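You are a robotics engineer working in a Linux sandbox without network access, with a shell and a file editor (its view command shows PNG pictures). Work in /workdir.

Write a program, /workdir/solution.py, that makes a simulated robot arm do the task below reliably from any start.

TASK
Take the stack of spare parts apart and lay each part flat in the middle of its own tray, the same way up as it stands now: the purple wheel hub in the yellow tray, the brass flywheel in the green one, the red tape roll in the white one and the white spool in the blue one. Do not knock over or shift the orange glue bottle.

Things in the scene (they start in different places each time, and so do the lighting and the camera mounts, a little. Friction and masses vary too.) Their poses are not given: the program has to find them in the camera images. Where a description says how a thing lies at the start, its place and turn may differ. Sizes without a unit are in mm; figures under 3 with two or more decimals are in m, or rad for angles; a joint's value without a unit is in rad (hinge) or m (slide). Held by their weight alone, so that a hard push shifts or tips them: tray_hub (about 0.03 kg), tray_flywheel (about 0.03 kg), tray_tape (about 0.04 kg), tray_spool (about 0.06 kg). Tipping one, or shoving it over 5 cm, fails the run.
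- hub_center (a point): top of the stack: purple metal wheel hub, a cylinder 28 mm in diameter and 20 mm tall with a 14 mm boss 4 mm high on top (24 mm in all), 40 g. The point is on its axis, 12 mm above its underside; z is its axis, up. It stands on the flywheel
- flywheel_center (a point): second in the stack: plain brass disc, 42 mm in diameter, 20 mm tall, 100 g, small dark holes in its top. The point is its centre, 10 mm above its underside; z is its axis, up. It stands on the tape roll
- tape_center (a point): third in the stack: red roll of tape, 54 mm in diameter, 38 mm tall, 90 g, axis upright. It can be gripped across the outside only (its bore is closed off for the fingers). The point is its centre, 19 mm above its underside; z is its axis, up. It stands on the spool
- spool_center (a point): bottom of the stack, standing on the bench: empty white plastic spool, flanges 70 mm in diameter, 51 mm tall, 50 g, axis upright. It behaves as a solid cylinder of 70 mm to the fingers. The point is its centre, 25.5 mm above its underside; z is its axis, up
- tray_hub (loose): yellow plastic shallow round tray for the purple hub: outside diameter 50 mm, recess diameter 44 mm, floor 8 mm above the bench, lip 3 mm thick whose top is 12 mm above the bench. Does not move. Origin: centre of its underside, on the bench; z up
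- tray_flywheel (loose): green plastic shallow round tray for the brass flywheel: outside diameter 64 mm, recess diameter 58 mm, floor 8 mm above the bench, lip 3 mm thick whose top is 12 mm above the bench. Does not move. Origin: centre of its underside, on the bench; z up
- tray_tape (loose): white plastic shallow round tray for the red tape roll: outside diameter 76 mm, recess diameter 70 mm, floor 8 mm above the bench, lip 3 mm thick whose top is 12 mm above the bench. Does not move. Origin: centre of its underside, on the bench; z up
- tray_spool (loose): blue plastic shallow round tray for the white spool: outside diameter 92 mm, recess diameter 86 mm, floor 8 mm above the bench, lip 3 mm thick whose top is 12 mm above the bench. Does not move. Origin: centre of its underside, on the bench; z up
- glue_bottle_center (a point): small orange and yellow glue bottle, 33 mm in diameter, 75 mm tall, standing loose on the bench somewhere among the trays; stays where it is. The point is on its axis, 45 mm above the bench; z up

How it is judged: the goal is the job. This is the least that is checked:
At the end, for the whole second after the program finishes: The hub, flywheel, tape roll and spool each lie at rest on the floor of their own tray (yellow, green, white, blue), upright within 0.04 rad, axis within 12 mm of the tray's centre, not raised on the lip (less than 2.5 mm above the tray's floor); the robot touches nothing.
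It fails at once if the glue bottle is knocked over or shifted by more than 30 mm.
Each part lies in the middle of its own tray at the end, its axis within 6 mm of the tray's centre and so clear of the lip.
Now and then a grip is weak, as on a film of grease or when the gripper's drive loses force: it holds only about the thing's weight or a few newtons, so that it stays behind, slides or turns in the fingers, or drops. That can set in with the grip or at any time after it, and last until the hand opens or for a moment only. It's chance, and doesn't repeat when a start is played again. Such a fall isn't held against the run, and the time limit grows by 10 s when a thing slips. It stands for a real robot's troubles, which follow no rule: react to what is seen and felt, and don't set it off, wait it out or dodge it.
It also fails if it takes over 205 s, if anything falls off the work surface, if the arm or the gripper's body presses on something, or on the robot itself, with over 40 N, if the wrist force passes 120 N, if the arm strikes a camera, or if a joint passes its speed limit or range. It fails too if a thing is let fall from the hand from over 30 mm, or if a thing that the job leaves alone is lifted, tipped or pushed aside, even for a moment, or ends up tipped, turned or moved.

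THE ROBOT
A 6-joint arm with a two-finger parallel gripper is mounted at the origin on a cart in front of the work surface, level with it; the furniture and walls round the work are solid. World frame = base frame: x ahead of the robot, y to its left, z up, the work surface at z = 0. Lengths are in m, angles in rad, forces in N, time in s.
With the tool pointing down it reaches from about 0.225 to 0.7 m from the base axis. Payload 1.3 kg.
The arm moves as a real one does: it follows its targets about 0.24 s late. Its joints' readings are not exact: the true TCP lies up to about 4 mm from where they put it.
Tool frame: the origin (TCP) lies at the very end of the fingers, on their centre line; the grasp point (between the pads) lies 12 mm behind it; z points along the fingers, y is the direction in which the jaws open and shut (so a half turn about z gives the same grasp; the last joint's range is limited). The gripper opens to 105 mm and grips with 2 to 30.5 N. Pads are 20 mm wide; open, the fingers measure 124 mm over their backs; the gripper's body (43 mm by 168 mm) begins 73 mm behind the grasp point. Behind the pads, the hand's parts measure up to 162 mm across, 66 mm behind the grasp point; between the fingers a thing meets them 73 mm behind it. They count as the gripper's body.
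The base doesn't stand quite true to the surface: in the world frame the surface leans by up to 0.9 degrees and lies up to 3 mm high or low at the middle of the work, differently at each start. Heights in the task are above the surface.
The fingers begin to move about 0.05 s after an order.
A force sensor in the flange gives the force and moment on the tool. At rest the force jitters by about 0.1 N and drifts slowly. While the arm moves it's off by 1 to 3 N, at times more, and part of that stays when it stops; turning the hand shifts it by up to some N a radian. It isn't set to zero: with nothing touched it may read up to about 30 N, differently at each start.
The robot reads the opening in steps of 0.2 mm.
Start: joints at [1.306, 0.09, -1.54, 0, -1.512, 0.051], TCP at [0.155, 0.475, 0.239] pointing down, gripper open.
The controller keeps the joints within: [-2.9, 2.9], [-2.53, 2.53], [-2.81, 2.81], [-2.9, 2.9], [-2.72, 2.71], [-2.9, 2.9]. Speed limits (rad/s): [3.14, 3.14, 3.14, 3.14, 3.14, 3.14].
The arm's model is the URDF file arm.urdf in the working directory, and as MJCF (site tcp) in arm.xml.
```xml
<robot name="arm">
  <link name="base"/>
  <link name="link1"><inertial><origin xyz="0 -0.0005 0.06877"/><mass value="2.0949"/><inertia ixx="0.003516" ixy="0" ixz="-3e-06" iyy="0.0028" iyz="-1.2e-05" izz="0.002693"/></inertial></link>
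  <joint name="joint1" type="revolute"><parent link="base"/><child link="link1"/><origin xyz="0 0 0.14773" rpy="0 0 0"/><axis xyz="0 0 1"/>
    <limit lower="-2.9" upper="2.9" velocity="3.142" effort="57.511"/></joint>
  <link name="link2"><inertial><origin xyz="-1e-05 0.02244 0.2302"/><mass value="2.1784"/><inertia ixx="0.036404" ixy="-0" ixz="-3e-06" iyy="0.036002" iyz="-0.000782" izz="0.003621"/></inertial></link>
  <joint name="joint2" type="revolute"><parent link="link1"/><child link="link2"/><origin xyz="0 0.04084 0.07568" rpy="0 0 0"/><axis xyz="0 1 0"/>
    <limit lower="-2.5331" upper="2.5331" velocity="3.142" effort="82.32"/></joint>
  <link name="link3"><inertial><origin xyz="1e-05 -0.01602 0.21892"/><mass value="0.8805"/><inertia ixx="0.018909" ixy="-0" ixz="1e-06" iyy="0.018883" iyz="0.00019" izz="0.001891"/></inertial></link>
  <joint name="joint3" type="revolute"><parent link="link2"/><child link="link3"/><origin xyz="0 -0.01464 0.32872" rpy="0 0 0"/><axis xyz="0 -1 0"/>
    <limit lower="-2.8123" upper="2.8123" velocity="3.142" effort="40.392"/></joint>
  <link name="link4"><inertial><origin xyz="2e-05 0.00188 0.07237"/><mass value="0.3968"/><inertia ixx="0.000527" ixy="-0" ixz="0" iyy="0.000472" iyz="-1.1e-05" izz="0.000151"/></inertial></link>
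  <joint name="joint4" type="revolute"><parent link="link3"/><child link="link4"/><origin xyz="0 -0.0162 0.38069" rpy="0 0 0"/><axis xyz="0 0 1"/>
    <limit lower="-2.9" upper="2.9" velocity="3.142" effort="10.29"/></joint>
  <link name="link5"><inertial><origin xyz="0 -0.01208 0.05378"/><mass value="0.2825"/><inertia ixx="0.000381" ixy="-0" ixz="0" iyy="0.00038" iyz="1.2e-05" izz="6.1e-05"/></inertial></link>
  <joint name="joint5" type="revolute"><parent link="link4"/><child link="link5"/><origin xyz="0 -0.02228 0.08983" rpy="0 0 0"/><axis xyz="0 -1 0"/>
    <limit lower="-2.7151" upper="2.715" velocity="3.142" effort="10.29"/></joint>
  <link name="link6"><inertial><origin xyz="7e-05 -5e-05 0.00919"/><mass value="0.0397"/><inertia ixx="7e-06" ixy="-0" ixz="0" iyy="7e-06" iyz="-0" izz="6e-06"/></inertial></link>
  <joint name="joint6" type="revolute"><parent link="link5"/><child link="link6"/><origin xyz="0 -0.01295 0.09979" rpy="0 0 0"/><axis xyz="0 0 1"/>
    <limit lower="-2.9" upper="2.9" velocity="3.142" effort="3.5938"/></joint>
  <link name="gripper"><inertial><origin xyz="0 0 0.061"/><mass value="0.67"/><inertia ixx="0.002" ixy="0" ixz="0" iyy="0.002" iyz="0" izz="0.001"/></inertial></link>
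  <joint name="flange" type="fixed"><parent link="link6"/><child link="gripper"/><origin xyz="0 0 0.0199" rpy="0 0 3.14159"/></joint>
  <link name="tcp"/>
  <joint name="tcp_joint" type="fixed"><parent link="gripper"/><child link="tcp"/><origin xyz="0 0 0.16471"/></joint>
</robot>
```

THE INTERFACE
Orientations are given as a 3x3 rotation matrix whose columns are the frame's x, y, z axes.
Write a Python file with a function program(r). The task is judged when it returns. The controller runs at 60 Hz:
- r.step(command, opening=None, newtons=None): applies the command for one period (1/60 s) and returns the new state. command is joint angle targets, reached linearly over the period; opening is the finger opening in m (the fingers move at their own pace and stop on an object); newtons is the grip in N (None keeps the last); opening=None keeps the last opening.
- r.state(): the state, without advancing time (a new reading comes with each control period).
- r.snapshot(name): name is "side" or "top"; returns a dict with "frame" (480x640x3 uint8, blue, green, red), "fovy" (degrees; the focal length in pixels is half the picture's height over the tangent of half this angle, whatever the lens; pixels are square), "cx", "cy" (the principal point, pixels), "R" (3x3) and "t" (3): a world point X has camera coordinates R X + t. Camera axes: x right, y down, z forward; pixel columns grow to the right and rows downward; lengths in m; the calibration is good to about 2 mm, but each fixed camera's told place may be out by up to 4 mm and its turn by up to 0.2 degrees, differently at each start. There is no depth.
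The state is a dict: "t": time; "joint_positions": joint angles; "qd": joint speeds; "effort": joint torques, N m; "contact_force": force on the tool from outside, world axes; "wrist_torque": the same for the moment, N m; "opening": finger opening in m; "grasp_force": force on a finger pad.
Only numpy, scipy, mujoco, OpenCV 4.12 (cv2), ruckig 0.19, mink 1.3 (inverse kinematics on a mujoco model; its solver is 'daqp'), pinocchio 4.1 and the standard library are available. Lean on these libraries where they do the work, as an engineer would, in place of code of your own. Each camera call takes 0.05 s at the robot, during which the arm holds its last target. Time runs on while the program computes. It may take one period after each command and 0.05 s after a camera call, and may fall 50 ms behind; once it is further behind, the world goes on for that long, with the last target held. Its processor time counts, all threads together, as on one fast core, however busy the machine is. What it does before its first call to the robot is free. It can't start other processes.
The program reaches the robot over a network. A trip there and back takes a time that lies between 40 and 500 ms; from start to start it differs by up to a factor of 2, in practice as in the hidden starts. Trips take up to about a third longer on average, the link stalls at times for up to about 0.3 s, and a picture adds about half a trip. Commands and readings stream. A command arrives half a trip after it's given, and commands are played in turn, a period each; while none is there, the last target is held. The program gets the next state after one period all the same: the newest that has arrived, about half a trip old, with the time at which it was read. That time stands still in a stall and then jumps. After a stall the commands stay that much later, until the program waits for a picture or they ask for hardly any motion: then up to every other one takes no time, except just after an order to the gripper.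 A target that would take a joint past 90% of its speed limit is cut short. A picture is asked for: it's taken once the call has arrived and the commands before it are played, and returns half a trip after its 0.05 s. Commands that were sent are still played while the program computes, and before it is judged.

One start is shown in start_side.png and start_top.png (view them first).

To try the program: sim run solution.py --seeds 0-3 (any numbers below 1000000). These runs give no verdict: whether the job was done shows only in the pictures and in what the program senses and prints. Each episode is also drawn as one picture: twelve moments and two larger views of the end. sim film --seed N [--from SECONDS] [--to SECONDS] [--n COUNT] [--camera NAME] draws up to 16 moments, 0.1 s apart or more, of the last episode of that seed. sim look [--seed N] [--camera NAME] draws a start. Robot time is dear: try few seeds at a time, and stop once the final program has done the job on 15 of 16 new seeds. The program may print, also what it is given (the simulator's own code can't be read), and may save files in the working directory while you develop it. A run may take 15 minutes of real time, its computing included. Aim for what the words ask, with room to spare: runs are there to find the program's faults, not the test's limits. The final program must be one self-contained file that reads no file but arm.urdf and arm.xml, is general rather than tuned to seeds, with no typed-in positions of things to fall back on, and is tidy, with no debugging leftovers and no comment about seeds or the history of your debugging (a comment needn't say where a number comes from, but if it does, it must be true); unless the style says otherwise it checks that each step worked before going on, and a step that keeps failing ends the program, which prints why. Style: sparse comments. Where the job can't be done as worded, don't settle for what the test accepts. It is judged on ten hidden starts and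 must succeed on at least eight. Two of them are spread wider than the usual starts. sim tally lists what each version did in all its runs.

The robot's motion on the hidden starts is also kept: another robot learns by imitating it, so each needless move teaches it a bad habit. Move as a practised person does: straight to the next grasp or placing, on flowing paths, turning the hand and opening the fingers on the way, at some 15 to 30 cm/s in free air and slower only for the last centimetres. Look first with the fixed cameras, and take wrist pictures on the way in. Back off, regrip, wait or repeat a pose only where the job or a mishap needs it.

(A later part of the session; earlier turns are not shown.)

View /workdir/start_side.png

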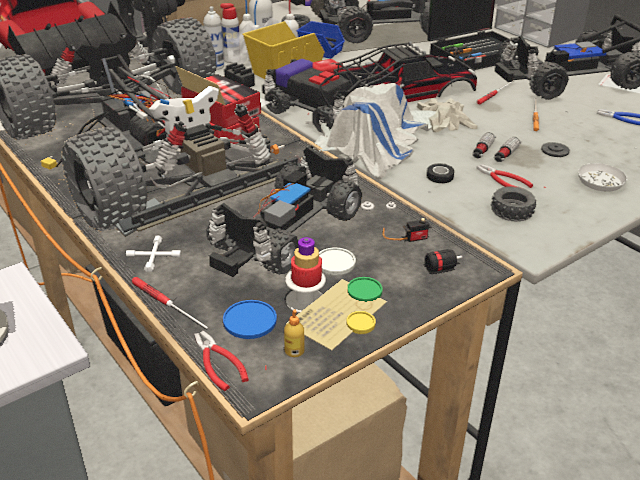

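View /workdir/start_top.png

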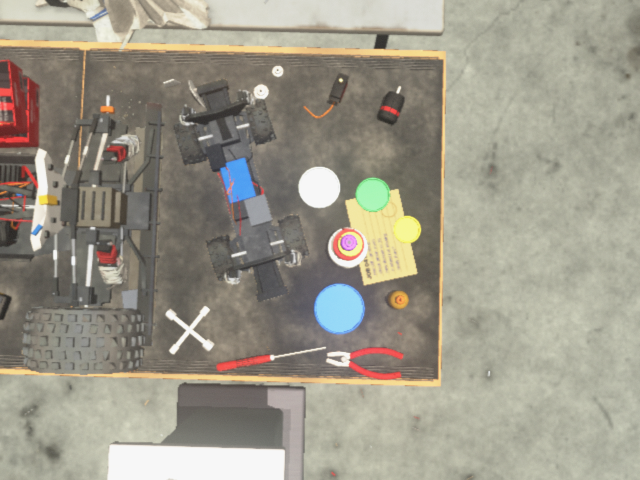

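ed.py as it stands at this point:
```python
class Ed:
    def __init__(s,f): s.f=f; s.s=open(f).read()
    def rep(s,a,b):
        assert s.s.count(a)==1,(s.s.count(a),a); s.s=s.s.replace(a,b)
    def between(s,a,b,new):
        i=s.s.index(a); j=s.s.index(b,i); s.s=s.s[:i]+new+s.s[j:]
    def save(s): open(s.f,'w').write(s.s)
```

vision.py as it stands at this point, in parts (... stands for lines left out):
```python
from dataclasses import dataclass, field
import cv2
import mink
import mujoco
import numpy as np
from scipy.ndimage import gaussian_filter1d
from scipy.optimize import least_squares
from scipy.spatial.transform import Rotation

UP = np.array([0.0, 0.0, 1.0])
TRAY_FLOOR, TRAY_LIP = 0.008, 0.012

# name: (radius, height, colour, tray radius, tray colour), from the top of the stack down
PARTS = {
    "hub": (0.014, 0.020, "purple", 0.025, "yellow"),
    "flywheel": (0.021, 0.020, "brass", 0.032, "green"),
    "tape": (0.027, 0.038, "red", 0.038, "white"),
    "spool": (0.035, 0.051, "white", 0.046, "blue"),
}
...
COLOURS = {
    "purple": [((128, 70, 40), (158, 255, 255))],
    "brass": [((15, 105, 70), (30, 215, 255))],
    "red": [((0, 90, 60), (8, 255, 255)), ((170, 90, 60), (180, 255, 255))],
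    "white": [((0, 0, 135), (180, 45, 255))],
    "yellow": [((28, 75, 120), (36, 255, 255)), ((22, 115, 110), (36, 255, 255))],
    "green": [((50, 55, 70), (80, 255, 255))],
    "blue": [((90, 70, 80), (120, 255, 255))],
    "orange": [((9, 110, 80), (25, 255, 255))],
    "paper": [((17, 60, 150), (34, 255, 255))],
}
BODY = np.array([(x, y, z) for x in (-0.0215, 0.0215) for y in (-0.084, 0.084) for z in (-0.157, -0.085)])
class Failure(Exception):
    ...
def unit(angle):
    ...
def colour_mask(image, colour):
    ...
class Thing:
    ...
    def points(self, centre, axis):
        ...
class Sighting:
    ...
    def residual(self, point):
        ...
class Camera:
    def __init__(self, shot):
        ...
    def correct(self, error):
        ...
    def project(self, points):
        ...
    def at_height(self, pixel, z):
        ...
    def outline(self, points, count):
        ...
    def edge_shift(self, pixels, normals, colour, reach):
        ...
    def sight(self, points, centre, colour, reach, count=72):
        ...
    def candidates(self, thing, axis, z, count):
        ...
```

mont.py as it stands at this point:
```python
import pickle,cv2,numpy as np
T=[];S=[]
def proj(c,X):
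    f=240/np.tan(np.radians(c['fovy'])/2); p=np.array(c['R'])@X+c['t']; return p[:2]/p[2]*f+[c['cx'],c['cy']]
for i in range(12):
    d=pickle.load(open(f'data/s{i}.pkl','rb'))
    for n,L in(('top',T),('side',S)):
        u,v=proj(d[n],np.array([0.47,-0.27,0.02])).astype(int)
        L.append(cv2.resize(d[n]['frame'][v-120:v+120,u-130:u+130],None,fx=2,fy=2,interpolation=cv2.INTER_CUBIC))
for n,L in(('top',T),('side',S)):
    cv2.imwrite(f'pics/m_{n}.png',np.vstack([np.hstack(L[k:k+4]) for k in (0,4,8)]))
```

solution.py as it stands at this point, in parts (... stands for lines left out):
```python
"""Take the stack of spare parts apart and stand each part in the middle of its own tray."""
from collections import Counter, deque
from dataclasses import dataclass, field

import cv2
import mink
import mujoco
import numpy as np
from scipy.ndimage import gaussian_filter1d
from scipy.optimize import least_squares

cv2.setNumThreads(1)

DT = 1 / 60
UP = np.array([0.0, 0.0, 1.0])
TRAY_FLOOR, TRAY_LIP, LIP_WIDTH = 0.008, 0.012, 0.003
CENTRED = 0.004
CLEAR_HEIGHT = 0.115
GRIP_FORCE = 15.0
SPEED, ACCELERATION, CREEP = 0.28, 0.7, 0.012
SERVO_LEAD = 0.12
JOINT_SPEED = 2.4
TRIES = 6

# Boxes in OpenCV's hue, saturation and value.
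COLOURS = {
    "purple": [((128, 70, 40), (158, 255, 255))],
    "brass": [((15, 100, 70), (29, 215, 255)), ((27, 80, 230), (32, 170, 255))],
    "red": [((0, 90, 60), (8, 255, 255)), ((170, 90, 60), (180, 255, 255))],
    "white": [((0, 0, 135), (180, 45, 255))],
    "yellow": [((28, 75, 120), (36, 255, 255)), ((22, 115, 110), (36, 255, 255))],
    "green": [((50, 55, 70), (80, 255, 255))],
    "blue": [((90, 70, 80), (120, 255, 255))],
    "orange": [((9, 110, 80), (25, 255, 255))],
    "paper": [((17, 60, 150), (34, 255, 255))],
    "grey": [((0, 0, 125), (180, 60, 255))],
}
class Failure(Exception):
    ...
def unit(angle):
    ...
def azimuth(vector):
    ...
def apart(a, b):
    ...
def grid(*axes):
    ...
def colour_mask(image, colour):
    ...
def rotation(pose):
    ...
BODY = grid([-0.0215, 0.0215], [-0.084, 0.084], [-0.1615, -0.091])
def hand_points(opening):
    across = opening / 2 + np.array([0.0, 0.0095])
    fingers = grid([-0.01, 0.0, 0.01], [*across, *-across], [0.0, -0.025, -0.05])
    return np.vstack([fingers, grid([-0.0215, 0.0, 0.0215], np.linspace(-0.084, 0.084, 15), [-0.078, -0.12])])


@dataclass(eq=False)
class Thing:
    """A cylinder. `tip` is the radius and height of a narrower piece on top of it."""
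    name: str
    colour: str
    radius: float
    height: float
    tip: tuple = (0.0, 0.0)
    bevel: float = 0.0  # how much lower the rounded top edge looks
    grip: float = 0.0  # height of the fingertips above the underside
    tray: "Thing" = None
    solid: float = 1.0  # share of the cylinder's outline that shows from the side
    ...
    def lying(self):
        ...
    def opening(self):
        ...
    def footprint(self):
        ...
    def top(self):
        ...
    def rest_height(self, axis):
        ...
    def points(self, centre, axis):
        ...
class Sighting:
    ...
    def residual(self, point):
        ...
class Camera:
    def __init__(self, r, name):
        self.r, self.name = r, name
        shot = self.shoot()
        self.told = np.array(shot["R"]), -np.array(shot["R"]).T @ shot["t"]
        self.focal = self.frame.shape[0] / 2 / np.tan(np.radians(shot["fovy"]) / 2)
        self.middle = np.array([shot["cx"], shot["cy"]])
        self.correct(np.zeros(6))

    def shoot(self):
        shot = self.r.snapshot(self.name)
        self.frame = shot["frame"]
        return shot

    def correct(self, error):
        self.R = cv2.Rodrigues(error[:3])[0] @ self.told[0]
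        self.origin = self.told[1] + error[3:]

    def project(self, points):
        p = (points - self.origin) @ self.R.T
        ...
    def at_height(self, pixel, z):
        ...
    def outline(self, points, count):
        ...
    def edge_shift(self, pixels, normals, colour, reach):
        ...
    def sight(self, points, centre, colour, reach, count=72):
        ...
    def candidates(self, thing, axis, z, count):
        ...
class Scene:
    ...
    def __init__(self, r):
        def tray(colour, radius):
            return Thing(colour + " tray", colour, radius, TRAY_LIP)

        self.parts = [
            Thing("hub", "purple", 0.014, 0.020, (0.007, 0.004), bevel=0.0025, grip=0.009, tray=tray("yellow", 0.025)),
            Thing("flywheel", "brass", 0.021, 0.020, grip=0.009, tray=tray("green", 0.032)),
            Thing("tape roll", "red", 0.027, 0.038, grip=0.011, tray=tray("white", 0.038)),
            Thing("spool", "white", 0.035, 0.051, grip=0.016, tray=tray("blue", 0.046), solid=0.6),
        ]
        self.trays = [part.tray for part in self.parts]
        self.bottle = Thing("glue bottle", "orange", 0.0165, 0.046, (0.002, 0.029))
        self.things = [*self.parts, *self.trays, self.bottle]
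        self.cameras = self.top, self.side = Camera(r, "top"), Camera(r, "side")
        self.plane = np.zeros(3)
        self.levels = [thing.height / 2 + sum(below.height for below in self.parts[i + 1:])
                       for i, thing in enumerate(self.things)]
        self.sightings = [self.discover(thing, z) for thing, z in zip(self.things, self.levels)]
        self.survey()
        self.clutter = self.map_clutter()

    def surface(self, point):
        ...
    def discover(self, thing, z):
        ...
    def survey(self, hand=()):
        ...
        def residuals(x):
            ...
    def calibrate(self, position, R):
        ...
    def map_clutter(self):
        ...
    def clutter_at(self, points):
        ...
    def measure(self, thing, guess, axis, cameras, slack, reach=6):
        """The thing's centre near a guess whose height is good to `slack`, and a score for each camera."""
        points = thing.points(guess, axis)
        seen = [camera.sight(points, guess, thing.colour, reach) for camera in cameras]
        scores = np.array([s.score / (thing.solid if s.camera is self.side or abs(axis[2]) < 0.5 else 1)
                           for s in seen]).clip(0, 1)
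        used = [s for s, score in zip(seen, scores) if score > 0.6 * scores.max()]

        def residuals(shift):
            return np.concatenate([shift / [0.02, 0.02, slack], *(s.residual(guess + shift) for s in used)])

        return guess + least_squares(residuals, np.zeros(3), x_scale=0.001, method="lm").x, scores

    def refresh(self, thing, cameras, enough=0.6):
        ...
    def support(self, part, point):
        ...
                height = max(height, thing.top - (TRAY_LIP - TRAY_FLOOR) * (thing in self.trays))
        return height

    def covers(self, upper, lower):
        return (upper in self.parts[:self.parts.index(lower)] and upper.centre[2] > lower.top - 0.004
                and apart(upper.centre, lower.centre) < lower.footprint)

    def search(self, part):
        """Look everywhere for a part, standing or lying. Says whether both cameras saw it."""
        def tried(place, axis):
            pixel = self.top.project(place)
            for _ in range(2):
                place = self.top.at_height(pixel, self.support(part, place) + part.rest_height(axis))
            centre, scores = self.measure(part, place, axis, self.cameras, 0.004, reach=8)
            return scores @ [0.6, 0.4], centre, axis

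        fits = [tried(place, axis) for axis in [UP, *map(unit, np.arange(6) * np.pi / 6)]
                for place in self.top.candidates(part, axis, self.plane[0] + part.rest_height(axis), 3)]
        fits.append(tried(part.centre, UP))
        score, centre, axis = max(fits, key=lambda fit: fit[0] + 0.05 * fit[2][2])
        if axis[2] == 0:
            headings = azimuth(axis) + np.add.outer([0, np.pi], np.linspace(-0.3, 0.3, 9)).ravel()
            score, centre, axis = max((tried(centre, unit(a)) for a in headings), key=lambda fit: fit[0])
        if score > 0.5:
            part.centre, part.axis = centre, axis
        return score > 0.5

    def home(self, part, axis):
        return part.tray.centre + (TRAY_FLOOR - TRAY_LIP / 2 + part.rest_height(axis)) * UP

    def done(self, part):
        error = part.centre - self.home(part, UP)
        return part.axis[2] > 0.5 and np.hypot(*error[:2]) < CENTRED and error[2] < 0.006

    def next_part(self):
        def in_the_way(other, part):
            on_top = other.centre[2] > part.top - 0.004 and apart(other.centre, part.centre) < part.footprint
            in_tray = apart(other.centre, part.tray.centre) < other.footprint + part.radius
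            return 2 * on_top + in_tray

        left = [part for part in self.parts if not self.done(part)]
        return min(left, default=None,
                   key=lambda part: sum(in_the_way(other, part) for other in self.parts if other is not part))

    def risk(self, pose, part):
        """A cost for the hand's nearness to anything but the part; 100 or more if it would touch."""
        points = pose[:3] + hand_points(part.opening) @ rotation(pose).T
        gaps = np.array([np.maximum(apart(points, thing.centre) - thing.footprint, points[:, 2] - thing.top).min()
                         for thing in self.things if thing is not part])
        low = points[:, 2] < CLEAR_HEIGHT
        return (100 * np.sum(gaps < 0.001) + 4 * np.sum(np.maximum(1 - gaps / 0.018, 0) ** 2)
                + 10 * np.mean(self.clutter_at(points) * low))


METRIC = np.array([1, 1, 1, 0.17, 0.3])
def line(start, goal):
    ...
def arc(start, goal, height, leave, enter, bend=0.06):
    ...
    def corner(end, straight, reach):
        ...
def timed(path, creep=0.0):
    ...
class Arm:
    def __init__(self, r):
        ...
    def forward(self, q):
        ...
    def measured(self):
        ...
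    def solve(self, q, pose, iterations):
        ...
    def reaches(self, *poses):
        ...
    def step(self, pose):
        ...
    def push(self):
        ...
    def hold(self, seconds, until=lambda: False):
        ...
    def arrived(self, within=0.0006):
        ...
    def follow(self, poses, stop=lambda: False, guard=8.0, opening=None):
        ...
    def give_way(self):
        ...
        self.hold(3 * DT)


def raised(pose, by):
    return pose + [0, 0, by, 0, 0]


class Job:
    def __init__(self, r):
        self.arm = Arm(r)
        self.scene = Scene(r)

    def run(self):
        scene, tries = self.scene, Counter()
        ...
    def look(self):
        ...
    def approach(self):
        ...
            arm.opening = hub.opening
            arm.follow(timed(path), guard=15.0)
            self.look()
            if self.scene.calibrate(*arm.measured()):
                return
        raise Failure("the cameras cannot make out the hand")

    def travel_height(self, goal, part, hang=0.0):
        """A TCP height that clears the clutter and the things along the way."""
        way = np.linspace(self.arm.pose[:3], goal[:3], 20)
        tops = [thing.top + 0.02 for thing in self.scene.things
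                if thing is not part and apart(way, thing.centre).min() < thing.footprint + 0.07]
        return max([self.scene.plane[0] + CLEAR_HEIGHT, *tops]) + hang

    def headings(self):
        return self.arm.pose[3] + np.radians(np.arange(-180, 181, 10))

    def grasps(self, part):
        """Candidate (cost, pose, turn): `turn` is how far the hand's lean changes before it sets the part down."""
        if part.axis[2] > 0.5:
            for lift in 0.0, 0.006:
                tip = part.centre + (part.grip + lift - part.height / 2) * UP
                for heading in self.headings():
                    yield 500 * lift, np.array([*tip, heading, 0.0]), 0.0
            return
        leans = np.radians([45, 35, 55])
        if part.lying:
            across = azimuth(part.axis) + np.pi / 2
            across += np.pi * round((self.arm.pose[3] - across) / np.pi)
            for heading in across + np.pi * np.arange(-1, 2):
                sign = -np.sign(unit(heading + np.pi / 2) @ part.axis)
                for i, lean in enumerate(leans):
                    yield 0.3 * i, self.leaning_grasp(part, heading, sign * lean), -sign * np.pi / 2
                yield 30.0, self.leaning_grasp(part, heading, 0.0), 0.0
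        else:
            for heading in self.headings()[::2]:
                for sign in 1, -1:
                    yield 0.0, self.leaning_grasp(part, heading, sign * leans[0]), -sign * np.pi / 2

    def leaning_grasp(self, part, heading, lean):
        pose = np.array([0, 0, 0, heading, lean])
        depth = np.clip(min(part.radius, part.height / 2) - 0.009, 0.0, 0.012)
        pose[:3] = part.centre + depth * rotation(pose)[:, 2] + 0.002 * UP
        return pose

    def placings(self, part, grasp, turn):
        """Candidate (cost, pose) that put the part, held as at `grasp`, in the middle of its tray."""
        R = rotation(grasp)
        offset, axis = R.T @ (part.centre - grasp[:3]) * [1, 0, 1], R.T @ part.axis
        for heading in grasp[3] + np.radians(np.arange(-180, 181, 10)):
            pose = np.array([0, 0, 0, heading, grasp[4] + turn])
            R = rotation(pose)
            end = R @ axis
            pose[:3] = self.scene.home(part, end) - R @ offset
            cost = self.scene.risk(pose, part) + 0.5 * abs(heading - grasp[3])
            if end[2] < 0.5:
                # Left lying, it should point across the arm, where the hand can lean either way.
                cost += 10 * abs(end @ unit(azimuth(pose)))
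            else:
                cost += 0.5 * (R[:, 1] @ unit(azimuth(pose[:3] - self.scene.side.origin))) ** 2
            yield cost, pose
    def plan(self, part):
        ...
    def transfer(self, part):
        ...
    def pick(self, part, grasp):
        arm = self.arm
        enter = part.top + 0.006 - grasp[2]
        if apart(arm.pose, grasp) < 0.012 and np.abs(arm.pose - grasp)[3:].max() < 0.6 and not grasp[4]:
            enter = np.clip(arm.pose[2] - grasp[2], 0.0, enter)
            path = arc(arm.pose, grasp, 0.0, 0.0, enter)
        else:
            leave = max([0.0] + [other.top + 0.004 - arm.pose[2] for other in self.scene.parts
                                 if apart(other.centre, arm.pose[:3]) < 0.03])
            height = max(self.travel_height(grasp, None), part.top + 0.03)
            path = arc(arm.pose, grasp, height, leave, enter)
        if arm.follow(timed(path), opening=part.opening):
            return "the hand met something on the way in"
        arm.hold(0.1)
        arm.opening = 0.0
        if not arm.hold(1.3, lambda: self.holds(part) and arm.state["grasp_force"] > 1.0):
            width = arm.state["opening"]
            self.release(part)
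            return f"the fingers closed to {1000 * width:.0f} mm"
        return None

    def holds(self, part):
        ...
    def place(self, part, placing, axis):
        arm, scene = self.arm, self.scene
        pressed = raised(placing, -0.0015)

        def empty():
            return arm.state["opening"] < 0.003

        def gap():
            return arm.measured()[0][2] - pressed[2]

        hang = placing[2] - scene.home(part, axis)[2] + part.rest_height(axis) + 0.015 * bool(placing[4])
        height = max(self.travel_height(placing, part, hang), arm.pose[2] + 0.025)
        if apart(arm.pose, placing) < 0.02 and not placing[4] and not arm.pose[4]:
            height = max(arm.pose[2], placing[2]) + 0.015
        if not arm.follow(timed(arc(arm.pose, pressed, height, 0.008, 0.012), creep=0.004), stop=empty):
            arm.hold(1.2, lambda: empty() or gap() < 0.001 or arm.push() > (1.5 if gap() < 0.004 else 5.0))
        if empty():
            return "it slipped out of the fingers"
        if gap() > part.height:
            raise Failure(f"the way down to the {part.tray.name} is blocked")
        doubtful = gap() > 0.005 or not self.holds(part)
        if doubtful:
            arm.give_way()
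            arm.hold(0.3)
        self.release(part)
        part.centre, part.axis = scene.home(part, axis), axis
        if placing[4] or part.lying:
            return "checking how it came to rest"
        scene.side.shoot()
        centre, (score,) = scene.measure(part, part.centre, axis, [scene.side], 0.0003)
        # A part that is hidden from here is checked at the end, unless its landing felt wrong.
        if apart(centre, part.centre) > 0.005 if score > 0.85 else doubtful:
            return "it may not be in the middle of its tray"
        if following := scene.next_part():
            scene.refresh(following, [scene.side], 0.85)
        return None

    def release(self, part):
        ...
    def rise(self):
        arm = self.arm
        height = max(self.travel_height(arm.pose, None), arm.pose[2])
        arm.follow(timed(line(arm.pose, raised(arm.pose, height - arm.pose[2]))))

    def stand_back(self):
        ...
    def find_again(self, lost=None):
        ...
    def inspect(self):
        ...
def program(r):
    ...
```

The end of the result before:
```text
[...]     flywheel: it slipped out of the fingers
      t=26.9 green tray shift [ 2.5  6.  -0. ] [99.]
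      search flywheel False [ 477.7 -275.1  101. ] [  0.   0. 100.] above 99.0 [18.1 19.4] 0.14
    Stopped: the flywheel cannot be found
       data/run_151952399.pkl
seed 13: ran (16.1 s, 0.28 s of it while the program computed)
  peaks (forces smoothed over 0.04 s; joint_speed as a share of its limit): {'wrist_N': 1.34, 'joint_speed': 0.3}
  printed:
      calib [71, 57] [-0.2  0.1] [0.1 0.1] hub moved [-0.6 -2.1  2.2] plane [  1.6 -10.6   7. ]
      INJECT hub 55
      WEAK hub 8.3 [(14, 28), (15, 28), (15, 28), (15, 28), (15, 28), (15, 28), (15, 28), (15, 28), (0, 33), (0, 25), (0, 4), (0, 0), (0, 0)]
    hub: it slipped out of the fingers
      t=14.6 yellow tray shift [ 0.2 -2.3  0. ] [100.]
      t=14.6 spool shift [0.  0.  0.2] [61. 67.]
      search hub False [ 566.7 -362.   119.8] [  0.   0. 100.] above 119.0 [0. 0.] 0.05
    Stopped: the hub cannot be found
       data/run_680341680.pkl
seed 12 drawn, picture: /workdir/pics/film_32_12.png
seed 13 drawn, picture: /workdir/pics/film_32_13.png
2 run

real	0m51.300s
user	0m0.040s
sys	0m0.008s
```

```bash
cd /workdir; cat > last.py <<'E'
import pickle,sys,numpy as np,cv2
rows=[]
for f in sys.argv[1:]:
    log,pics=pickle.load(open(f'data/run_{f}.pkl','rb'))
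    rows.append(np.hstack([cv2.resize(pics[-2][1]['frame'][90:410,130:480],None,fx=2.2,fy=2.2,interpolation=cv2.INTER_CUBIC),cv2.resize(pics[-1][1]['frame'][140:460,120:540],None,fx=2.2,fy=2.2,interpolation=cv2.INTER_CUBIC)]))
cv2.imwrite('pics/a.png',np.vstack(rows))
E
python last.py 151952399 680341680; sim film --seed 13 --from 9.2 --to 14 --n 16 --camera top
```

View /workdir/pics/a.png

```text
picture: /workdir/pics/part_1_13.png
```

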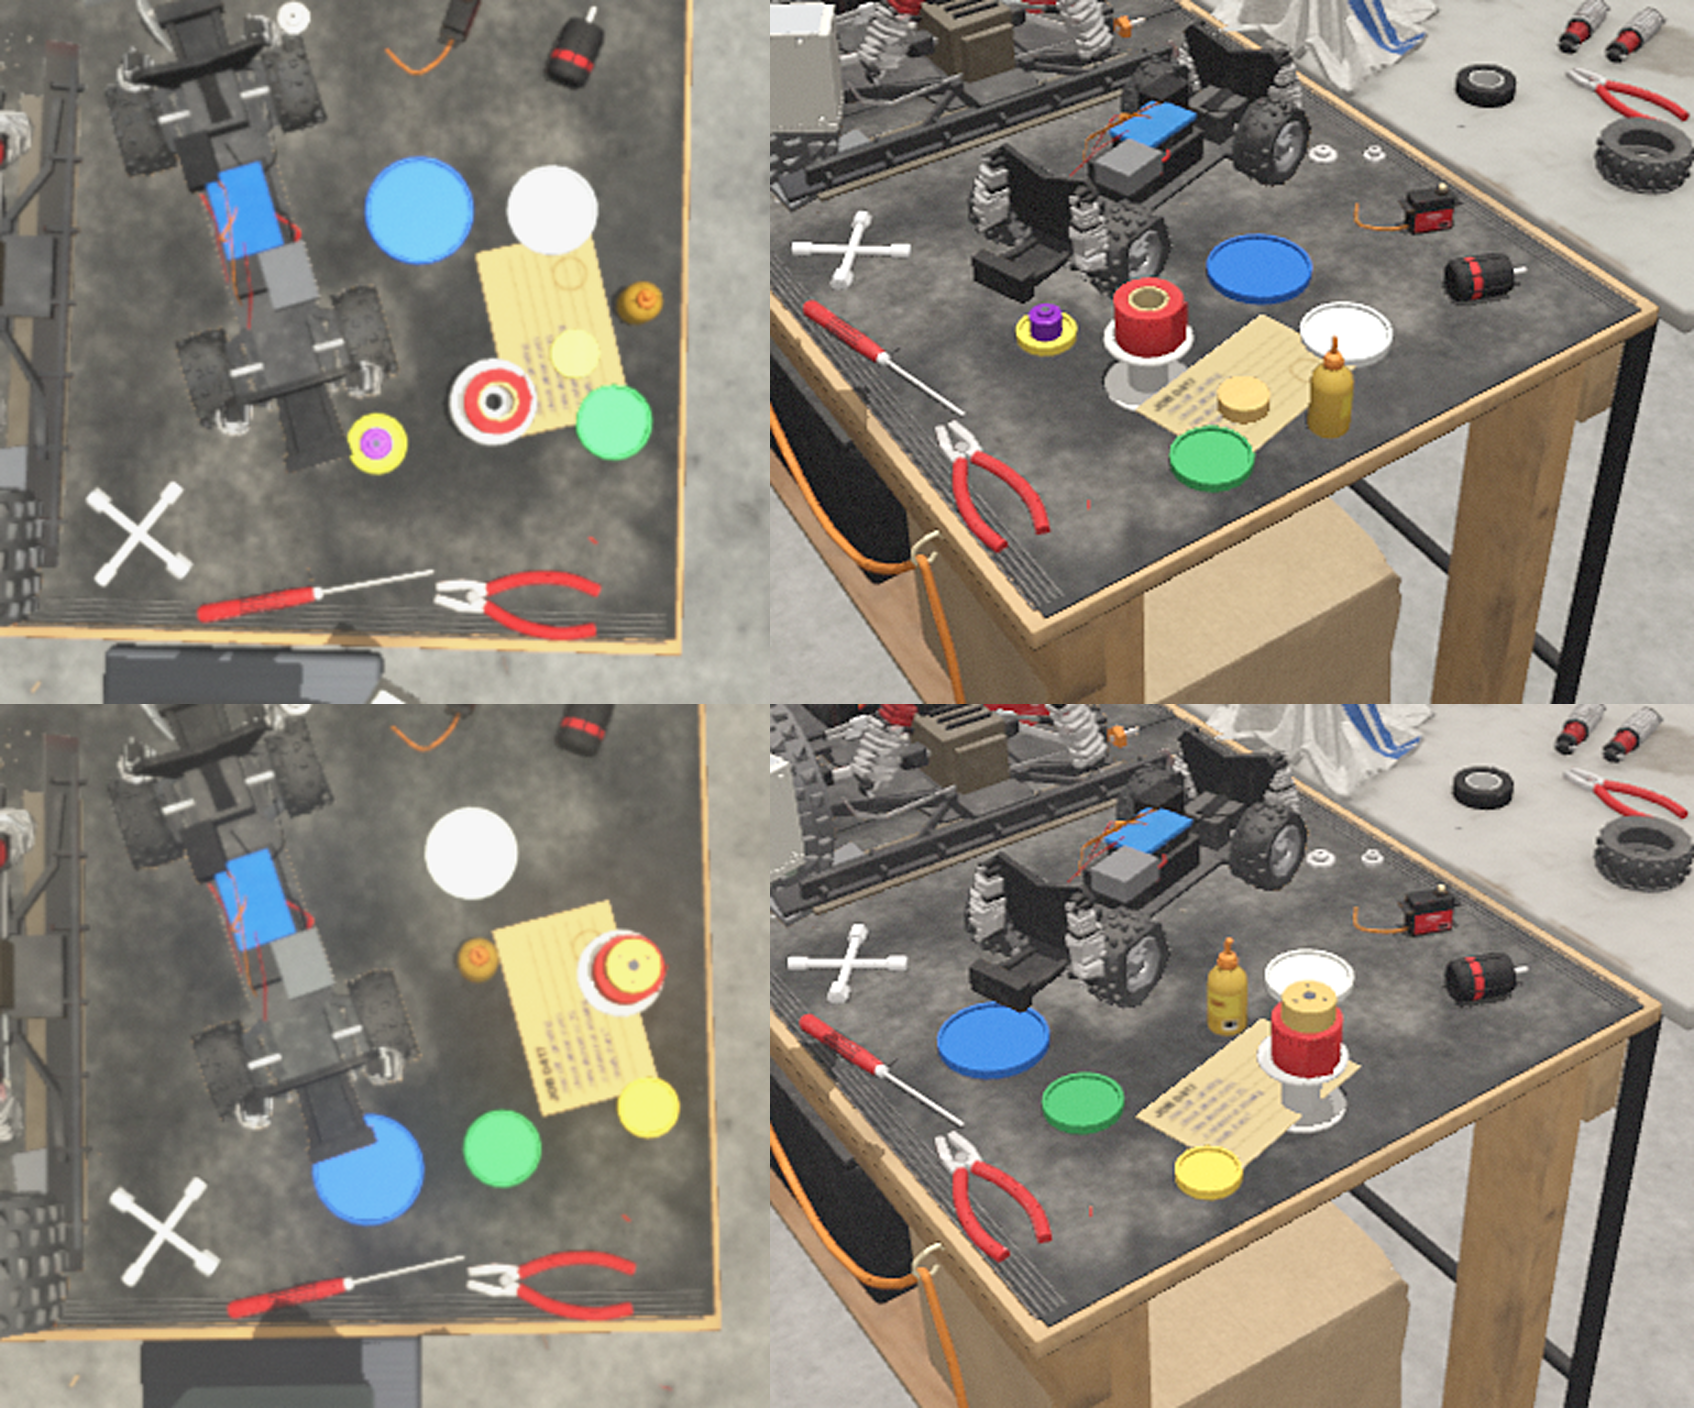

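```bash
cd /workdir; python - <<'E'
from ed import Ed
e=Ed('solution.py')
e.rep("CLEAR_HEIGHT = 0.115\n","CLEAR_HEIGHT, LOW_HEIGHT = 0.115, 0.045  # travel heights over clutter and over bare bench\n")
e.rep("TRIES = 6","TRIES = 8")
e.rep("TRAY_FLOOR, TRAY_LIP, LIP_WIDTH = 0.008, 0.012, 0.003","TRAY_FLOOR, TRAY_LIP = 0.008, 0.012")
e.rep("    return np.vstack([fingers, grid([-0.0215, 0.0, 0.0215], np.linspace(-0.084, 0.084, 15), [-0.078, -0.12])])",
"    body = grid([-0.0215, 0.0, 0.0215], np.linspace(-0.084, 0.084, 15), [-0.078, -0.105, -0.133, -0.16])\n    return np.vstack([fingers, body])")
e.rep("    solid: float = 1.0","    marked: bool = False  # a grey hole in the middle of its top tells the two ends apart\n    solid: float = 1.0")
e.between('''            Thing("hub"''','''            Thing("tape roll"''','''            Thing("hub", "purple", 0.014, 0.020, (0.007, 0.004), bevel=0.0025, grip=0.009,
                  tray=tray("yellow", 0.025), marked=True),
            Thing("flywheel", "brass", 0.021, 0.020, grip=0.009, tray=tray("green", 0.032), marked=True),
''')
e.rep('''        shot = self.shoot()
        self.told''','''        shot = self.shoot()
        self.first = self.frame
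        self.told''')
e.rep('''    def correct(self, error):''','''    def changes(self):
        """A copy of this camera whose picture is black wherever it matches the first one."""
        now, before = (cv2.GaussianBlur(frame.astype(np.float32), (0, 0), 0.7) for frame in (self.frame, self.first))
        gain = np.median((now[::8, ::8] + 1) / (before[::8, ::8] + 1), axis=(0, 1))
        changed = np.linalg.norm(now - gain * before, axis=2) > 11
        changed = cv2.morphologyEx(changed.astype(np.uint8), cv2.MORPH_CLOSE, np.ones((3, 3)))
        other = copy(self)
        other.frame = self.frame * changed[..., None]
        return other

    def shows_hole(self, part, end):
        """Whether the middle of that end of the part is greyer than the face around it."""
        middle = self.project(part.centre + end * (part.height / 2 + part.tip[1] / 2))
        saturation = cv2.cvtColor(cv2.getRectSubPix(self.frame, (9, 9), tuple(middle)), cv2.COLOR_BGR2HSV)[..., 1]
        return np.sort(saturation[2:-2, 2:-2], axis=None)[1] < 0.6 * np.percentile(saturation, 75)

    def correct(self, error):''')
e.rep("from dataclasses","from copy import copy\nfrom dataclasses")
e.rep("s.camera is self.side or","s.camera.name == \"side\" or")
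e.between("    def search(self, part):","    def home(self",'''    def search(self, part):
        """Look everywhere for a part, standing or lying, and say whether it was found."""
        def tried(place, axis, cameras):
            pixel = self.top.project(place)
            for _ in range(2):
                place = self.top.at_height(pixel, self.support(part, place) + part.rest_height(axis))
            centre, scores = self.measure(part, place, axis, cameras, 0.004, reach=8)
            return scores @ [0.6, 0.4], centre, axis, cameras

        fits = [tried(part.centre, UP, self.cameras)]
        for cameras in self.cameras, [camera.changes() for camera in self.cameras]:
            fits += [tried(place, axis, cameras) for axis in [UP, *map(unit, np.arange(6) * np.pi / 6)]
                     for place in cameras[0].candidates(part, axis, self.plane[0] + part.rest_height(axis), 2)]
        score, centre, axis, cameras = max(fits, key=lambda fit: fit[0] + 0.05 * fit[2][2])
        if axis[2] == 0:
            headings = azimuth(axis) + np.add.outer([0, np.pi], np.linspace(-0.4, 0.4, 17))
            fits = [[tried(centre, unit(heading), cameras) for heading in row] for row in headings]
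            scores = gaussian_filter1d([[fit[0] for fit in row] for row in fits], 1.5)
            end, best = np.unravel_index(scores.argmax(), scores.shape)
            score, centre, axis, _ = fits[end][best]
        if score < 0.5:
            return False
        part.centre, part.axis = centre, axis
        self.find_top_end(part)
        return True

    def find_top_end(self, part):
        camera = self.side if part.lying else self.top
        view = camera.origin - part.centre
        facing = part.axis @ view / np.linalg.norm(view)
        if part.marked and abs(facing) > 0.3:
            near = np.sign(facing) * part.axis
            part.axis = near if camera.shows_hole(part, near) else -near
        elif part.lying and not part.marked:
            print(f"{part.name}: it lies on its side and its ends look alike, so which was the top is a guess")

''')
e.rep('''        low = points[:, 2] < CLEAR_HEIGHT
''','''        depth = (CLEAR_HEIGHT - points[:, 2]).clip(0, 0.06)
''')
e.rep("+ 10 * np.mean(self.clutter_at(points) * low))","+ 600 * np.mean(self.clutter_at(points) * depth))")
e.between("    def travel_height(","    def headings(",'''    def travel_height(self, goal, carried=None):
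        """A height that clears the clutter and the things along the way."""
        scene = self.scene
        way = np.linspace(self.arm.pose[:3], goal[:3], 20)
        beside = (way[:, None] + [0.07 * unit(angle) for angle in np.arange(8) * np.pi / 4]).reshape(-1, 3)
        free = scene.clutter_at(np.vstack([way, beside]) * [1, 1, 0] + 0.06 * UP).max() < 0.3
        tops = [thing.top + 0.02 for thing in scene.things
                if thing is not carried and apart(way, thing.centre).min() < thing.footprint + 0.075]
        return max([scene.plane[0] + (LOW_HEIGHT if free else CLEAR_HEIGHT), *tops])

    def route(self, goal, height, leave, enter):
        """An arc to the goal. The hand changes its lean only well above the bench."""
        start = self.arm.pose
        if start[4] or goal[4]:
            leave, enter = max(leave, CLEAR_HEIGHT - start[2]), max(enter, CLEAR_HEIGHT - goal[2])
            height = max(height, CLEAR_HEIGHT + 0.04)
        return arc(start, goal, height, leave, enter)

''')
e.between("    def headings(","    def plan(",'''    def grasps(self, part):
        """Candidate (cost, pose, turn): `turn` is how far the hand's lean changes before it sets the part down."""
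        now = self.arm.pose[3]
        if part.lying:
            across = azimuth(part.axis) + np.pi / 2
            across += np.pi * round((now - across) / np.pi)
            for heading in across + np.pi * np.arange(-1, 2):
                sign = -np.sign(unit(heading + np.pi / 2) @ part.axis)
                for cost, lean in (0.0, 45), (0.5, 35), (0.5, 55):
                    yield cost, leaning_grasp(part, heading, sign * np.radians(lean)), -sign * np.pi / 2
                tip = part.centre - min(part.radius - 0.007, 0.012) * UP
                yield 30.0, np.array([*tip, heading, 0.0]), 0.0
        elif part.axis[2] < 0:
            for heading, sign in grid(now + TURNS[::2], [1, -1]):
                yield 0.0, leaning_grasp(part, heading, sign * np.pi / 4), -sign * np.pi / 2
        else:
            for heading, lift in grid(now + TURNS, [0.0, 0.005]):
                tip = part.centre + (part.grip + lift - part.height / 2) * UP
                yield 600 * lift, np.array([*tip, heading, 0.0]), 0.0

    def placings(self, part, grasp, turn):
        """Candidate (cost, pose) that put the part, held as at `grasp`, in the middle of its tray."""
        scene, R = self.scene, rotation(grasp)
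        offset, axis = R.T @ (part.centre - grasp[:3]), R.T @ part.axis
        for heading in grasp[3] + TURNS:
            pose = np.array([0, 0, 0, heading, grasp[4] + turn])
            R = rotation(pose)
            end = R @ axis
            pose[:3] = scene.home(part, end) - R @ offset
            cost = scene.risk(pose, part) + 0.5 * abs(heading - grasp[3])
            if end[2] < 0.5:
                # Left lying, it should point across the arm, with room for the grasp that stands it up.
                regrasp = np.array([*pose[:3], azimuth(end) + np.pi / 2, np.pi / 4])
                cost += 5 * abs(end @ unit(azimuth(pose))) + min(scene.risk(regrasp, part), 25)
            else:
                cost += 0.5 * (R[:, 1] @ unit(azimuth(pose[:3] - scene.side.origin))) ** 2
            yield cost, pose

''')
e.rep('''class Job:''','''def leaning_grasp(part, heading, lean):
    """A grasp for a quarter turn, with the pads' corners above a tray's lip both before and after the turn."""
    next_up = -np.sign(lean) * unit(heading + np.pi / 2)
    next_rest = part.height / 2 if part.lying else part.radius
    above = max(0.007 + 0.01 * abs(np.sin(lean)) - part.rest_height(part.axis), -0.008)
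    along = max(0.007 + 0.01 * np.cos(lean) - next_rest, -0.008)
    return np.array([*(part.centre + above * UP + along * next_up), heading, lean])


class Job:''')
e.rep("TRIES = 8\n","TRIES = 8\nTURNS = np.radians(np.arange(-180, 181, 10))\n")
e.between("        if apart(arm.pose, grasp) < 0.012 and","        if arm.follow(timed(path), opening",'''        leave = max([0.0] + [other.top + 0.004 - arm.pose[2] for other in self.scene.parts
                             if apart(other.centre, arm.pose[:3]) < 0.03])
        if apart(arm.pose, grasp) < 0.015 and arm.pose[2] > part.top:
            path = arc(arm.pose, grasp, 0.0, 0.0, min(enter, arm.pose[2] - grasp[2]))
        else:
            path = self.route(grasp, max(self.travel_height(grasp), part.top + 0.03), leave, enter)
''')
e.between("        hang = placing[2]","            arm.hold(1.2",'''        hang = placing[2] - scene.home(part, axis)[2] + part.rest_height(axis)
        if apart(arm.pose, placing) < 0.02:
            height = max(arm.pose[2], placing[2]) + 0.012
        else:
            height = max(self.travel_height(placing, part) + hang, arm.pose[2] + 0.025)
        if not arm.follow(timed(self.route(pressed, height, 0.008, 0.012), creep=0.004), stop=empty):
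''')
e.rep('''        height = max(self.travel_height(arm.pose, None), arm.pose[2])
        arm.follow(timed(line(arm.pose, raised(arm.pose, height - arm.pose[2]))))''','''        arm.follow(timed(line(arm.pose, raised(arm.pose, max(CLEAR_HEIGHT - arm.pose[2], 0.0)))))''')
e.rep('''        if placing[4] or part.lying:
            return "checking how it came to rest"''','''        if placing[4] or part.lying:
            return "turned; looking how it came to rest"''')
e.save()
E
cat > off2.py <<'E'
import pickle,sys,time,numpy as np,cv2
from solution import *
np.set_printoptions(precision=1,suppress=True,linewidth=200)
class R:
    def __init__(s,p): s.p=iter(p)
    def snapshot(s,n): return next(s.p)[1]
log,pics=pickle.load(open('data/run_151952399.pkl','rb')); sc=Scene(R(pics)); sc.top.frame=pics[-2][1]['frame']; sc.side.frame=pics[-1][1]['frame']
for p in sc.parts:
    t=time.process_time(); print(p.name,sc.search(p),p.centre*1e3,p.axis,time.process_time()-t,sc.measure(p,p.centre,p.axis,[c.changes() for c in sc.cameras],.004)[1])
ims=[np.hstack([c.changes().frame for c in sc.cameras])]
row=[]
for i in (1,10,2,7):
    d=pickle.load(open(f'data/s{i}.pkl','rb')); sc=Scene(R([(0,d['top']),(0,d['side'])])); f=sc.top.frame.copy(); f[...,2]=np.where(sc.clutter>.3,255,f[...,2]//2); row.append(f[80:400,150:470])
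cv2.imwrite('pics/a.png',np.vstack(ims+[np.hstack(row)]))
E
python off2.py
```

View /workdir/pics/a.png

```text
hub True [ 440.9 -173.    15. ] [0. 0. 1.] 0.2722045089999998 [0.8 1. ]
flywheel False [ 477.1 -270.5   98. ] [0. 0. 1.] 0.31850046500000007 [0.2 0.2]
tape roll True [ 477.1 -270.3   67.7] [0. 0. 1.] 0.2588588390000002 [0.3 0.3]
spool True [ 477.9 -269.2   24.3] [0. 0. 1.] 2.589931994 [0. 0.]
```

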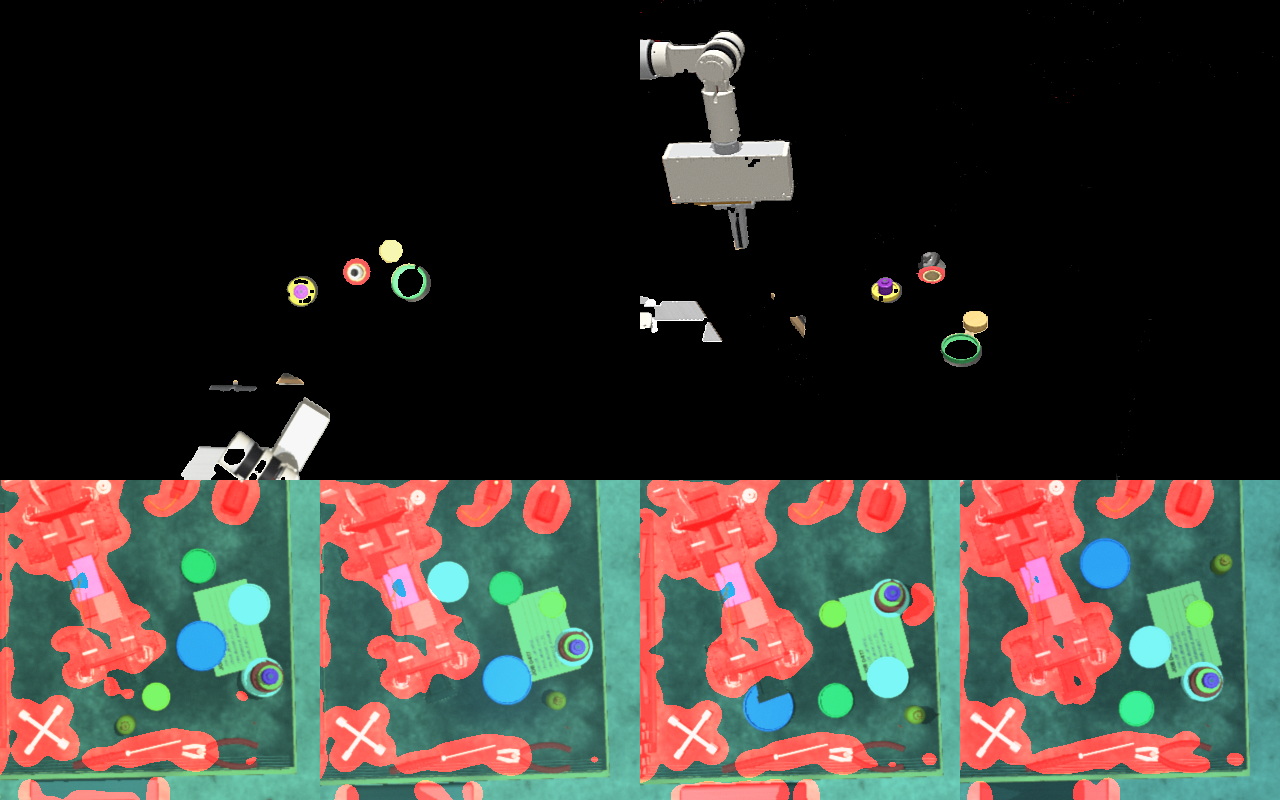

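```bash
cd /workdir; cat > t.py <<'E'
exec(open('off2.py').read().split('for p in')[0])
p=sc.parts[1]; h=cv2.cvtColor(sc.top.frame,cv2.COLOR_BGR2HSV); print(h[251,378:404].T)
h=cv2.cvtColor(sc.side.frame,cv2.COLOR_BGR2HSV); print(h[308:335,335].T)
C=[c.changes() for c in sc.cameras]
for pl in C[0].candidates(p,UP,.01,3): print(pl*1e3,sc.support(p,pl),sc.measure(p,pl,UP,C,.004,8)[1]*100)
E
python t.py
```

```text
[[ 25  25  29  30  30  30  30  30  30  30  30  30  30  30  30  30  30  30  30  30  30  30  30  30  29  26]
 [ 95 103 115  74  73  73  71  74  73  70  72  72  71  68  69  68  69  69  71  73  73  75  70  77  90  89]
 [240 233 236 247 247 247 247 247 247 247 247 247 247 247 247 247 247 247 247 247 247 247 247 247 245 243]]
[[ 22  21  22  22  21  22  22  22  22  22  22  22  22  23  22  22  22  23  23  20  18  19  19  19  19  23  22]
 [ 81  82  74 106 113 105 108 110 111 107 107 105 110 104 109 109 111 104 122 132 141 133 135 143 157  80  82]
 [231 224 228 255 255 255 255 255 255 255 255 255 255 255 255 255 255 255 219 156 146 149 155 150 138 237 239]]
[ 446.5 -171.7   10. ] 0.0058403143358064635 [48.7 51.9]
```

```bash
cd /workdir; python - <<'E'
from ed import Ed
e=Ed('solution.py')
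e.rep('[((15, 100, 70), (29, 215, 255)), ((27, 80, 230), (32, 170, 255))]','[((15, 95, 70), (29, 215, 255)), ((27, 45, 225), (33, 170, 255))]')
e.between("        fits = [tried(part.centre, UP, self.cameras)]","        score, centre, axis, cameras = max",'''        def places(camera, axis):
            return camera.candidates(part, axis, self.plane[0] + part.rest_height(axis), 2)

        changes = [camera.changes() for camera in self.cameras]
        guesses = [(place, UP) for place in [part.centre, *places(self.top, UP)]]
        guesses += [(place, axis) for axis in [UP, *map(unit, np.arange(6) * np.pi / 6)]
                    for place in places(changes[0], axis)]
        fits = [tried(*guess, cameras) for guess in guesses for cameras in (self.cameras, changes)]
''')
e.save()
E
python off2.py
cat > inject2.py <<'E'

# lay each part on its side the first time (in its tray), then let the program recover
_tr2=Job.transfer
_done=set()
def _tr3(self,part):
    if part.name in WHICH and part not in _done:
        _done.add(part); print('  INJECT lay',part.name)
        tip=part.tip; part.tip=(0,0); part.axis=-UP
        try: out=_tr2(self,part)
        finally: part.tip=tip
        print('  true axis',-part.axis*100)
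        return out
    out=_tr2(self,part); print('  expect axis',part.axis*100); return out
Job.transfer=_tr3
WHICH=('hub','flywheel','tape roll','spool')
E
cat solution.py harness.py inject2.py > dev.py; time sim run dev.py --seeds 12-13
```

```text
hub True [ 440.9 -172.9   15. ] [0. 0. 1.] 0.18409943699999998 [0.8 1. ]
flywheel True [ 521.1 -338.5    7.7] [-0. -0. -1.] 0.18696764499999974 [1.  0.6]
tape roll True [ 477.  -270.3   67.7] [0. 0. 1.] 0.10283401700000017 [0.4 0.3]
spool True [ 477.9 -269.2   24.3] [0. 0. 1.] 0.6005410599999998 [0. 0.]
seed 12: ran (13.14 s, 0.2 s of it while the program computed)
  peaks (forces smoothed over 0.04 s; joint_speed as a share of its limit): {'wrist_N': 59.21, 'joint_speed': 0.37}
  printed:
      calib [73, 69] [-0.1 -0. ] [-0.1  0.1] hub moved [ 1.5 -4.1  2.8] plane [ 2.4 10.6 -8.8]
      INJECT lay hub
    Stopped: the way down to the yellow tray is blocked
       data/run_412165275.pkl
seed 13: ran (165.53 s, 3.52 s of it while the program computed)
  peaks (forces smoothed over 0.04 s; joint_speed as a share of its limit): {'wrist_N': 6.62, 'joint_speed': 0.46}
  printed:
      calib [71, 58] [-0.2  0.1] [0.1 0.1] hub moved [-0.6 -2.1  2.2] plane [  1.6 -10.6   7. ]
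      INJECT lay hub
      release hub push 2.8 err [ 0.9 -0.4  3.7] 27.3 9.0
      WEAK hub 9.1 [(0, 31), (15, 27), (15, 27), (15, 27), (15, 27), (15, 27), (15, 27), (15, 27), (15, 27), (15, 27), (15, 27), (15, 27), (15, 27), (15, 27), (15, 27), (15, 27), (15, 27), (15, 27), (15, 27), (15, 27), (15, 27), (15, 27), (15, 27), (15, 27), (15, 27), (12, 27)]
      true axis [-13.1  99.1   0. ]
    hub: turned; looking how it came to rest
      t=17.6 spool shift [0.  0.  0.2] [61. 67.]
      search hub True [ 455.8 -378.5   22.3] [-10.   99.5   0. ] above 20.4 [ 95.8 100. ] 0.24
      release hub push 2.0 err [ 0.  -0.1  1.2] 27.0 15.0
      WEAK hub 21.4 [(11, 27), (15, 27), (15, 27), (15, 27), (15, 27), (15, 27), (15, 27), (15, 27), (15, 27), (15, 27), (15, 27), (15, 27), (15, 27), (15, 27), (15, 27), (15, 27), (15, 27), (15, 27), (15, 27), (15, 27), (15, 27), (15, 27), (15, 27), (15, 27), (15, 27), (15, 27), (15, 27), (15, 27), (15, 27), (15, 27)]
      expect axis [  0.   0. 100.]
    hub: turned; looking how it came to rest
      t=30.7 spool shift [ 0.  -0.   0.2] [61. 67.]
      search hub True [ 456.1 -380.4   19.1] [  0.   0. 100.] above 17.2 [100. 100.] 0.21
      INJECT lay flywheel
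      release flywheel push -0.2 err [ 0.1 -0.1  0.9] 40.2 15.0
      WEAK flywheel 34.2 [(15, 40), (15, 40), (15, 40), (15, 40), (15, 40), (15, 40), (15, 40), (15, 40), (15, 40), (15, 40), (15, 40), (15, 40), (15, 40), (15, 40), (15, 40), (15, 40), (15, 40), (15, 40), (15, 40), (15, 40), (15, 40), (15, 40), (15, 40), (15, 40), (15, 40), (15, 40), (15, 40)]
      true axis [-41.1 -91.2   0. ]
    flywheel: turned; looking how it came to rest
      t=42.9 spool shift [-0.   0.   0.2] [61. 69.]
      search flywheel True [ 424.3 -259.3   30. ] [-41.1 -91.2  -0. ] above 26.9 [ 97.2 100. ] 0.41
      release flywheel push 1.7 err [-0.2 -0.1  1.3] 40.4 15.0
      WEAK flywheel 46.4 [(0, 41), (15, 40), (15, 40), (15, 40), (15, 40), (15, 40), (15, 40), (15, 40), (15, 40), (15, 40), (15, 40), (15, 40), (15, 40), (15, 40), (15, 40), (15, 40), (15, 40), (15, 40), (15, 40), (15, 40), (15, 40), (15, 40), (15, 40), (15, 40), (15, 40), (15, 40), (15, 40), (15, 40), (15, 40)]
      expect axis [ -0.  -0. 100.]
    flywheel: turned; looking how it came to rest
      t=55.1 spool shift [0.  0.  0.2] [61. 69.]
      search flywheel True [ 424.5 -261.7   19.8] [  0.   0. 100.] above 16.8 [100. 100.] 0.21
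      INJECT lay tape roll
      release tape roll push 0.0 err [0.2 0.2 0.9] 53.8 15.0
      WEAK tape roll 58.8 [(1, 55), (15, 54), (15, 54), (15, 54), (15, 54), (15, 54), (15, 54), (15, 54), (15, 54), (15, 54), (15, 54), (15, 54), (15, 54), (15, 54), (15, 54), (15, 54), (15, 54), (15, 54), (15, 54), (15, 54), (15, 54), (15, 54), (15, 54), (15, 54), (15, 54), (15, 54), (15, 54), (15, 54)]
      true axis [24.6 96.9  0. ]
    tape roll: turned; looking how it came to rest
      search tape roll True [ 673.2 -235.2   29.7] [  0.   0. 100.] above 29.2 [38.5 47.8] 0.21
      release tape roll push 1.9 err [ 0.8 -0.2  3.7] 53.8 15.0
      t=74.2 tape roll shift [6.7 1.4 0. ] [56.]
      expect axis [  0.   0. 100.]
      INJECT lay spool
      release spool push -0.2 err [0.1 0.  0.9] 69.7 15.0
      WEAK spool 77.7 [(0, 71), (15, 70), (15, 70), (15, 70), (15, 70), (15, 70), (15, 70), (15, 70), (15, 70), (15, 70), (15, 70), (15, 70), (15, 70), (15, 70), (15, 70), (15, 70), (15, 70), (15, 70), (15, 70), (15, 70), (15, 70), (15, 70), (15, 70), (15, 70), (15, 70), (15, 70), (15, 70), (15, 70), (15, 70), (15, 70)]
      true axis [41.1 91.2  0. ]
    spool: turned; looking how it came to rest
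      search spool True [ 413.8 -142.1   37.9] [  0.   0. 100.] above 34.0 [ 23.6 100. ] 0.25
      t=86.5 tape roll shift [3.8 1.2 0.3] [42. 56.]
    tape roll: it lies on its side and its ends look alike, so which was the top is a guess
      search tape roll True [ 669.9 -245.8   34.4] [41.1 91.2  0. ] above 33.9 [100.   95.8] 0.3
      release tape roll push 1.7 err [ 0.1 -0.3  1.2] 53.8 15.0
      WEAK tape roll 90.5 [(15, 54), (15, 54), (3, 54), (3, 54), (3, 54), (15, 54), (15, 54), (15, 54), (15, 54), (15, 54), (15, 54), (15, 54), (15, 54), (15, 54), (15, 54), (15, 54), (15, 54), (15, 54), (15, 54), (15, 54), (15, 54), (15, 54), (15, 54), (15, 54), (15, 54), (15, 54), (15, 54), (15, 54), (15, 54), (15, 54)]
      expect axis [  0.   0. 100.]
    tape roll: turned; looking how it came to rest
      search tape roll True [ 672.4 -239.1   26.3] [  0.   0. 100.] above 25.8 [100. 100.] 0.21
      release spool push 1.4 err [ 0.4 -0.1  0.5] 81.8 13.8
      WEAK spool 103.0 [(0, 92), (0, 92), (3, 83), (14, 82), (14, 82), (14, 82), (14, 82), (14, 82), (14, 82)]
      expect axis [  0.   0. 100.]
    spool: the fingers closed to 82 mm
      search spool True [ 403.3 -135.7   37.5] [  0.   0. 100.] above 33.4 [ 23.6 100. ] 0.29
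      release spool push 0.4 err [ 0.3 -0.1  0.3] 81.3 13.8
      WEAK spool 110.9 [(0, 92), (0, 92), (0, 86), (14, 81), (14, 81), (14, 81), (14, 81), (14, 81)]
      expect axis [  0.   0. 100.]
    spool: the fingers closed to 81 mm
      search spool True [ 662.4 -239.7   70.8] [  0.   0. 100.] above 70.2 [80.6  7.8] 0.33
      release spool push 0.1 err [0. 0. 0.] 0.5 0.0
      expect axis [  0.   0. 100.]
    spool: the fingers closed to 0 mm
      search spool True [ 662.1 -239.6   70.8] [  0.   0. 100.] above 70.2 [79.2 15.5] 0.36
      release spool push -0.1 err [-0. -0.  0.] 0.5 0.0
      expect axis [  0.   0. 100.]
    spool: the fingers closed to 0 mm
      search spool True [ 662.1 -239.6   70.8] [  0.   0. 100.] above 70.2 [72.7 18.6] 0.35
      release spool push 0.0 err [0. 0. 0.] 0.5 0.0
      expect axis [  0.   0. 100.]
    spool: the fingers closed to 0 mm
      search spool True [ 662.6 -239.7   70.8] [  0.   0. 100.] above 70.2 [76.9 10.9] 0.32
      release spool push -0.1 err [0. 0. 0.] 0.5 0.0
      expect axis [  0.   0. 100.]
    spool: the fingers closed to 0 mm
      search spool True [ 662.7 -239.7   70.9] [  0.   0. 100.] above 70.2 [70.8 13.2] 0.35
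      release spool push 0.2 err [-0. -0.  0.] 0.5 0.0
      expect axis [  0.   0. 100.]
    spool: the fingers closed to 0 mm
      search spool True [ 662.1 -239.6   70.8] [  0.   0. 100.] above 70.2 [80.6 13.2] 0.26
    Stopped: the spool is not in its tray after 8 tries
       data/run_120062431.pkl
seed 12 drawn, picture: /workdir/pics/film_34_12.png
seed 13 drawn, picture: /workdir/pics/film_34_13.png
2 run

real	4m23.848s
user	0m0.041s
sys	0m0.013s
```

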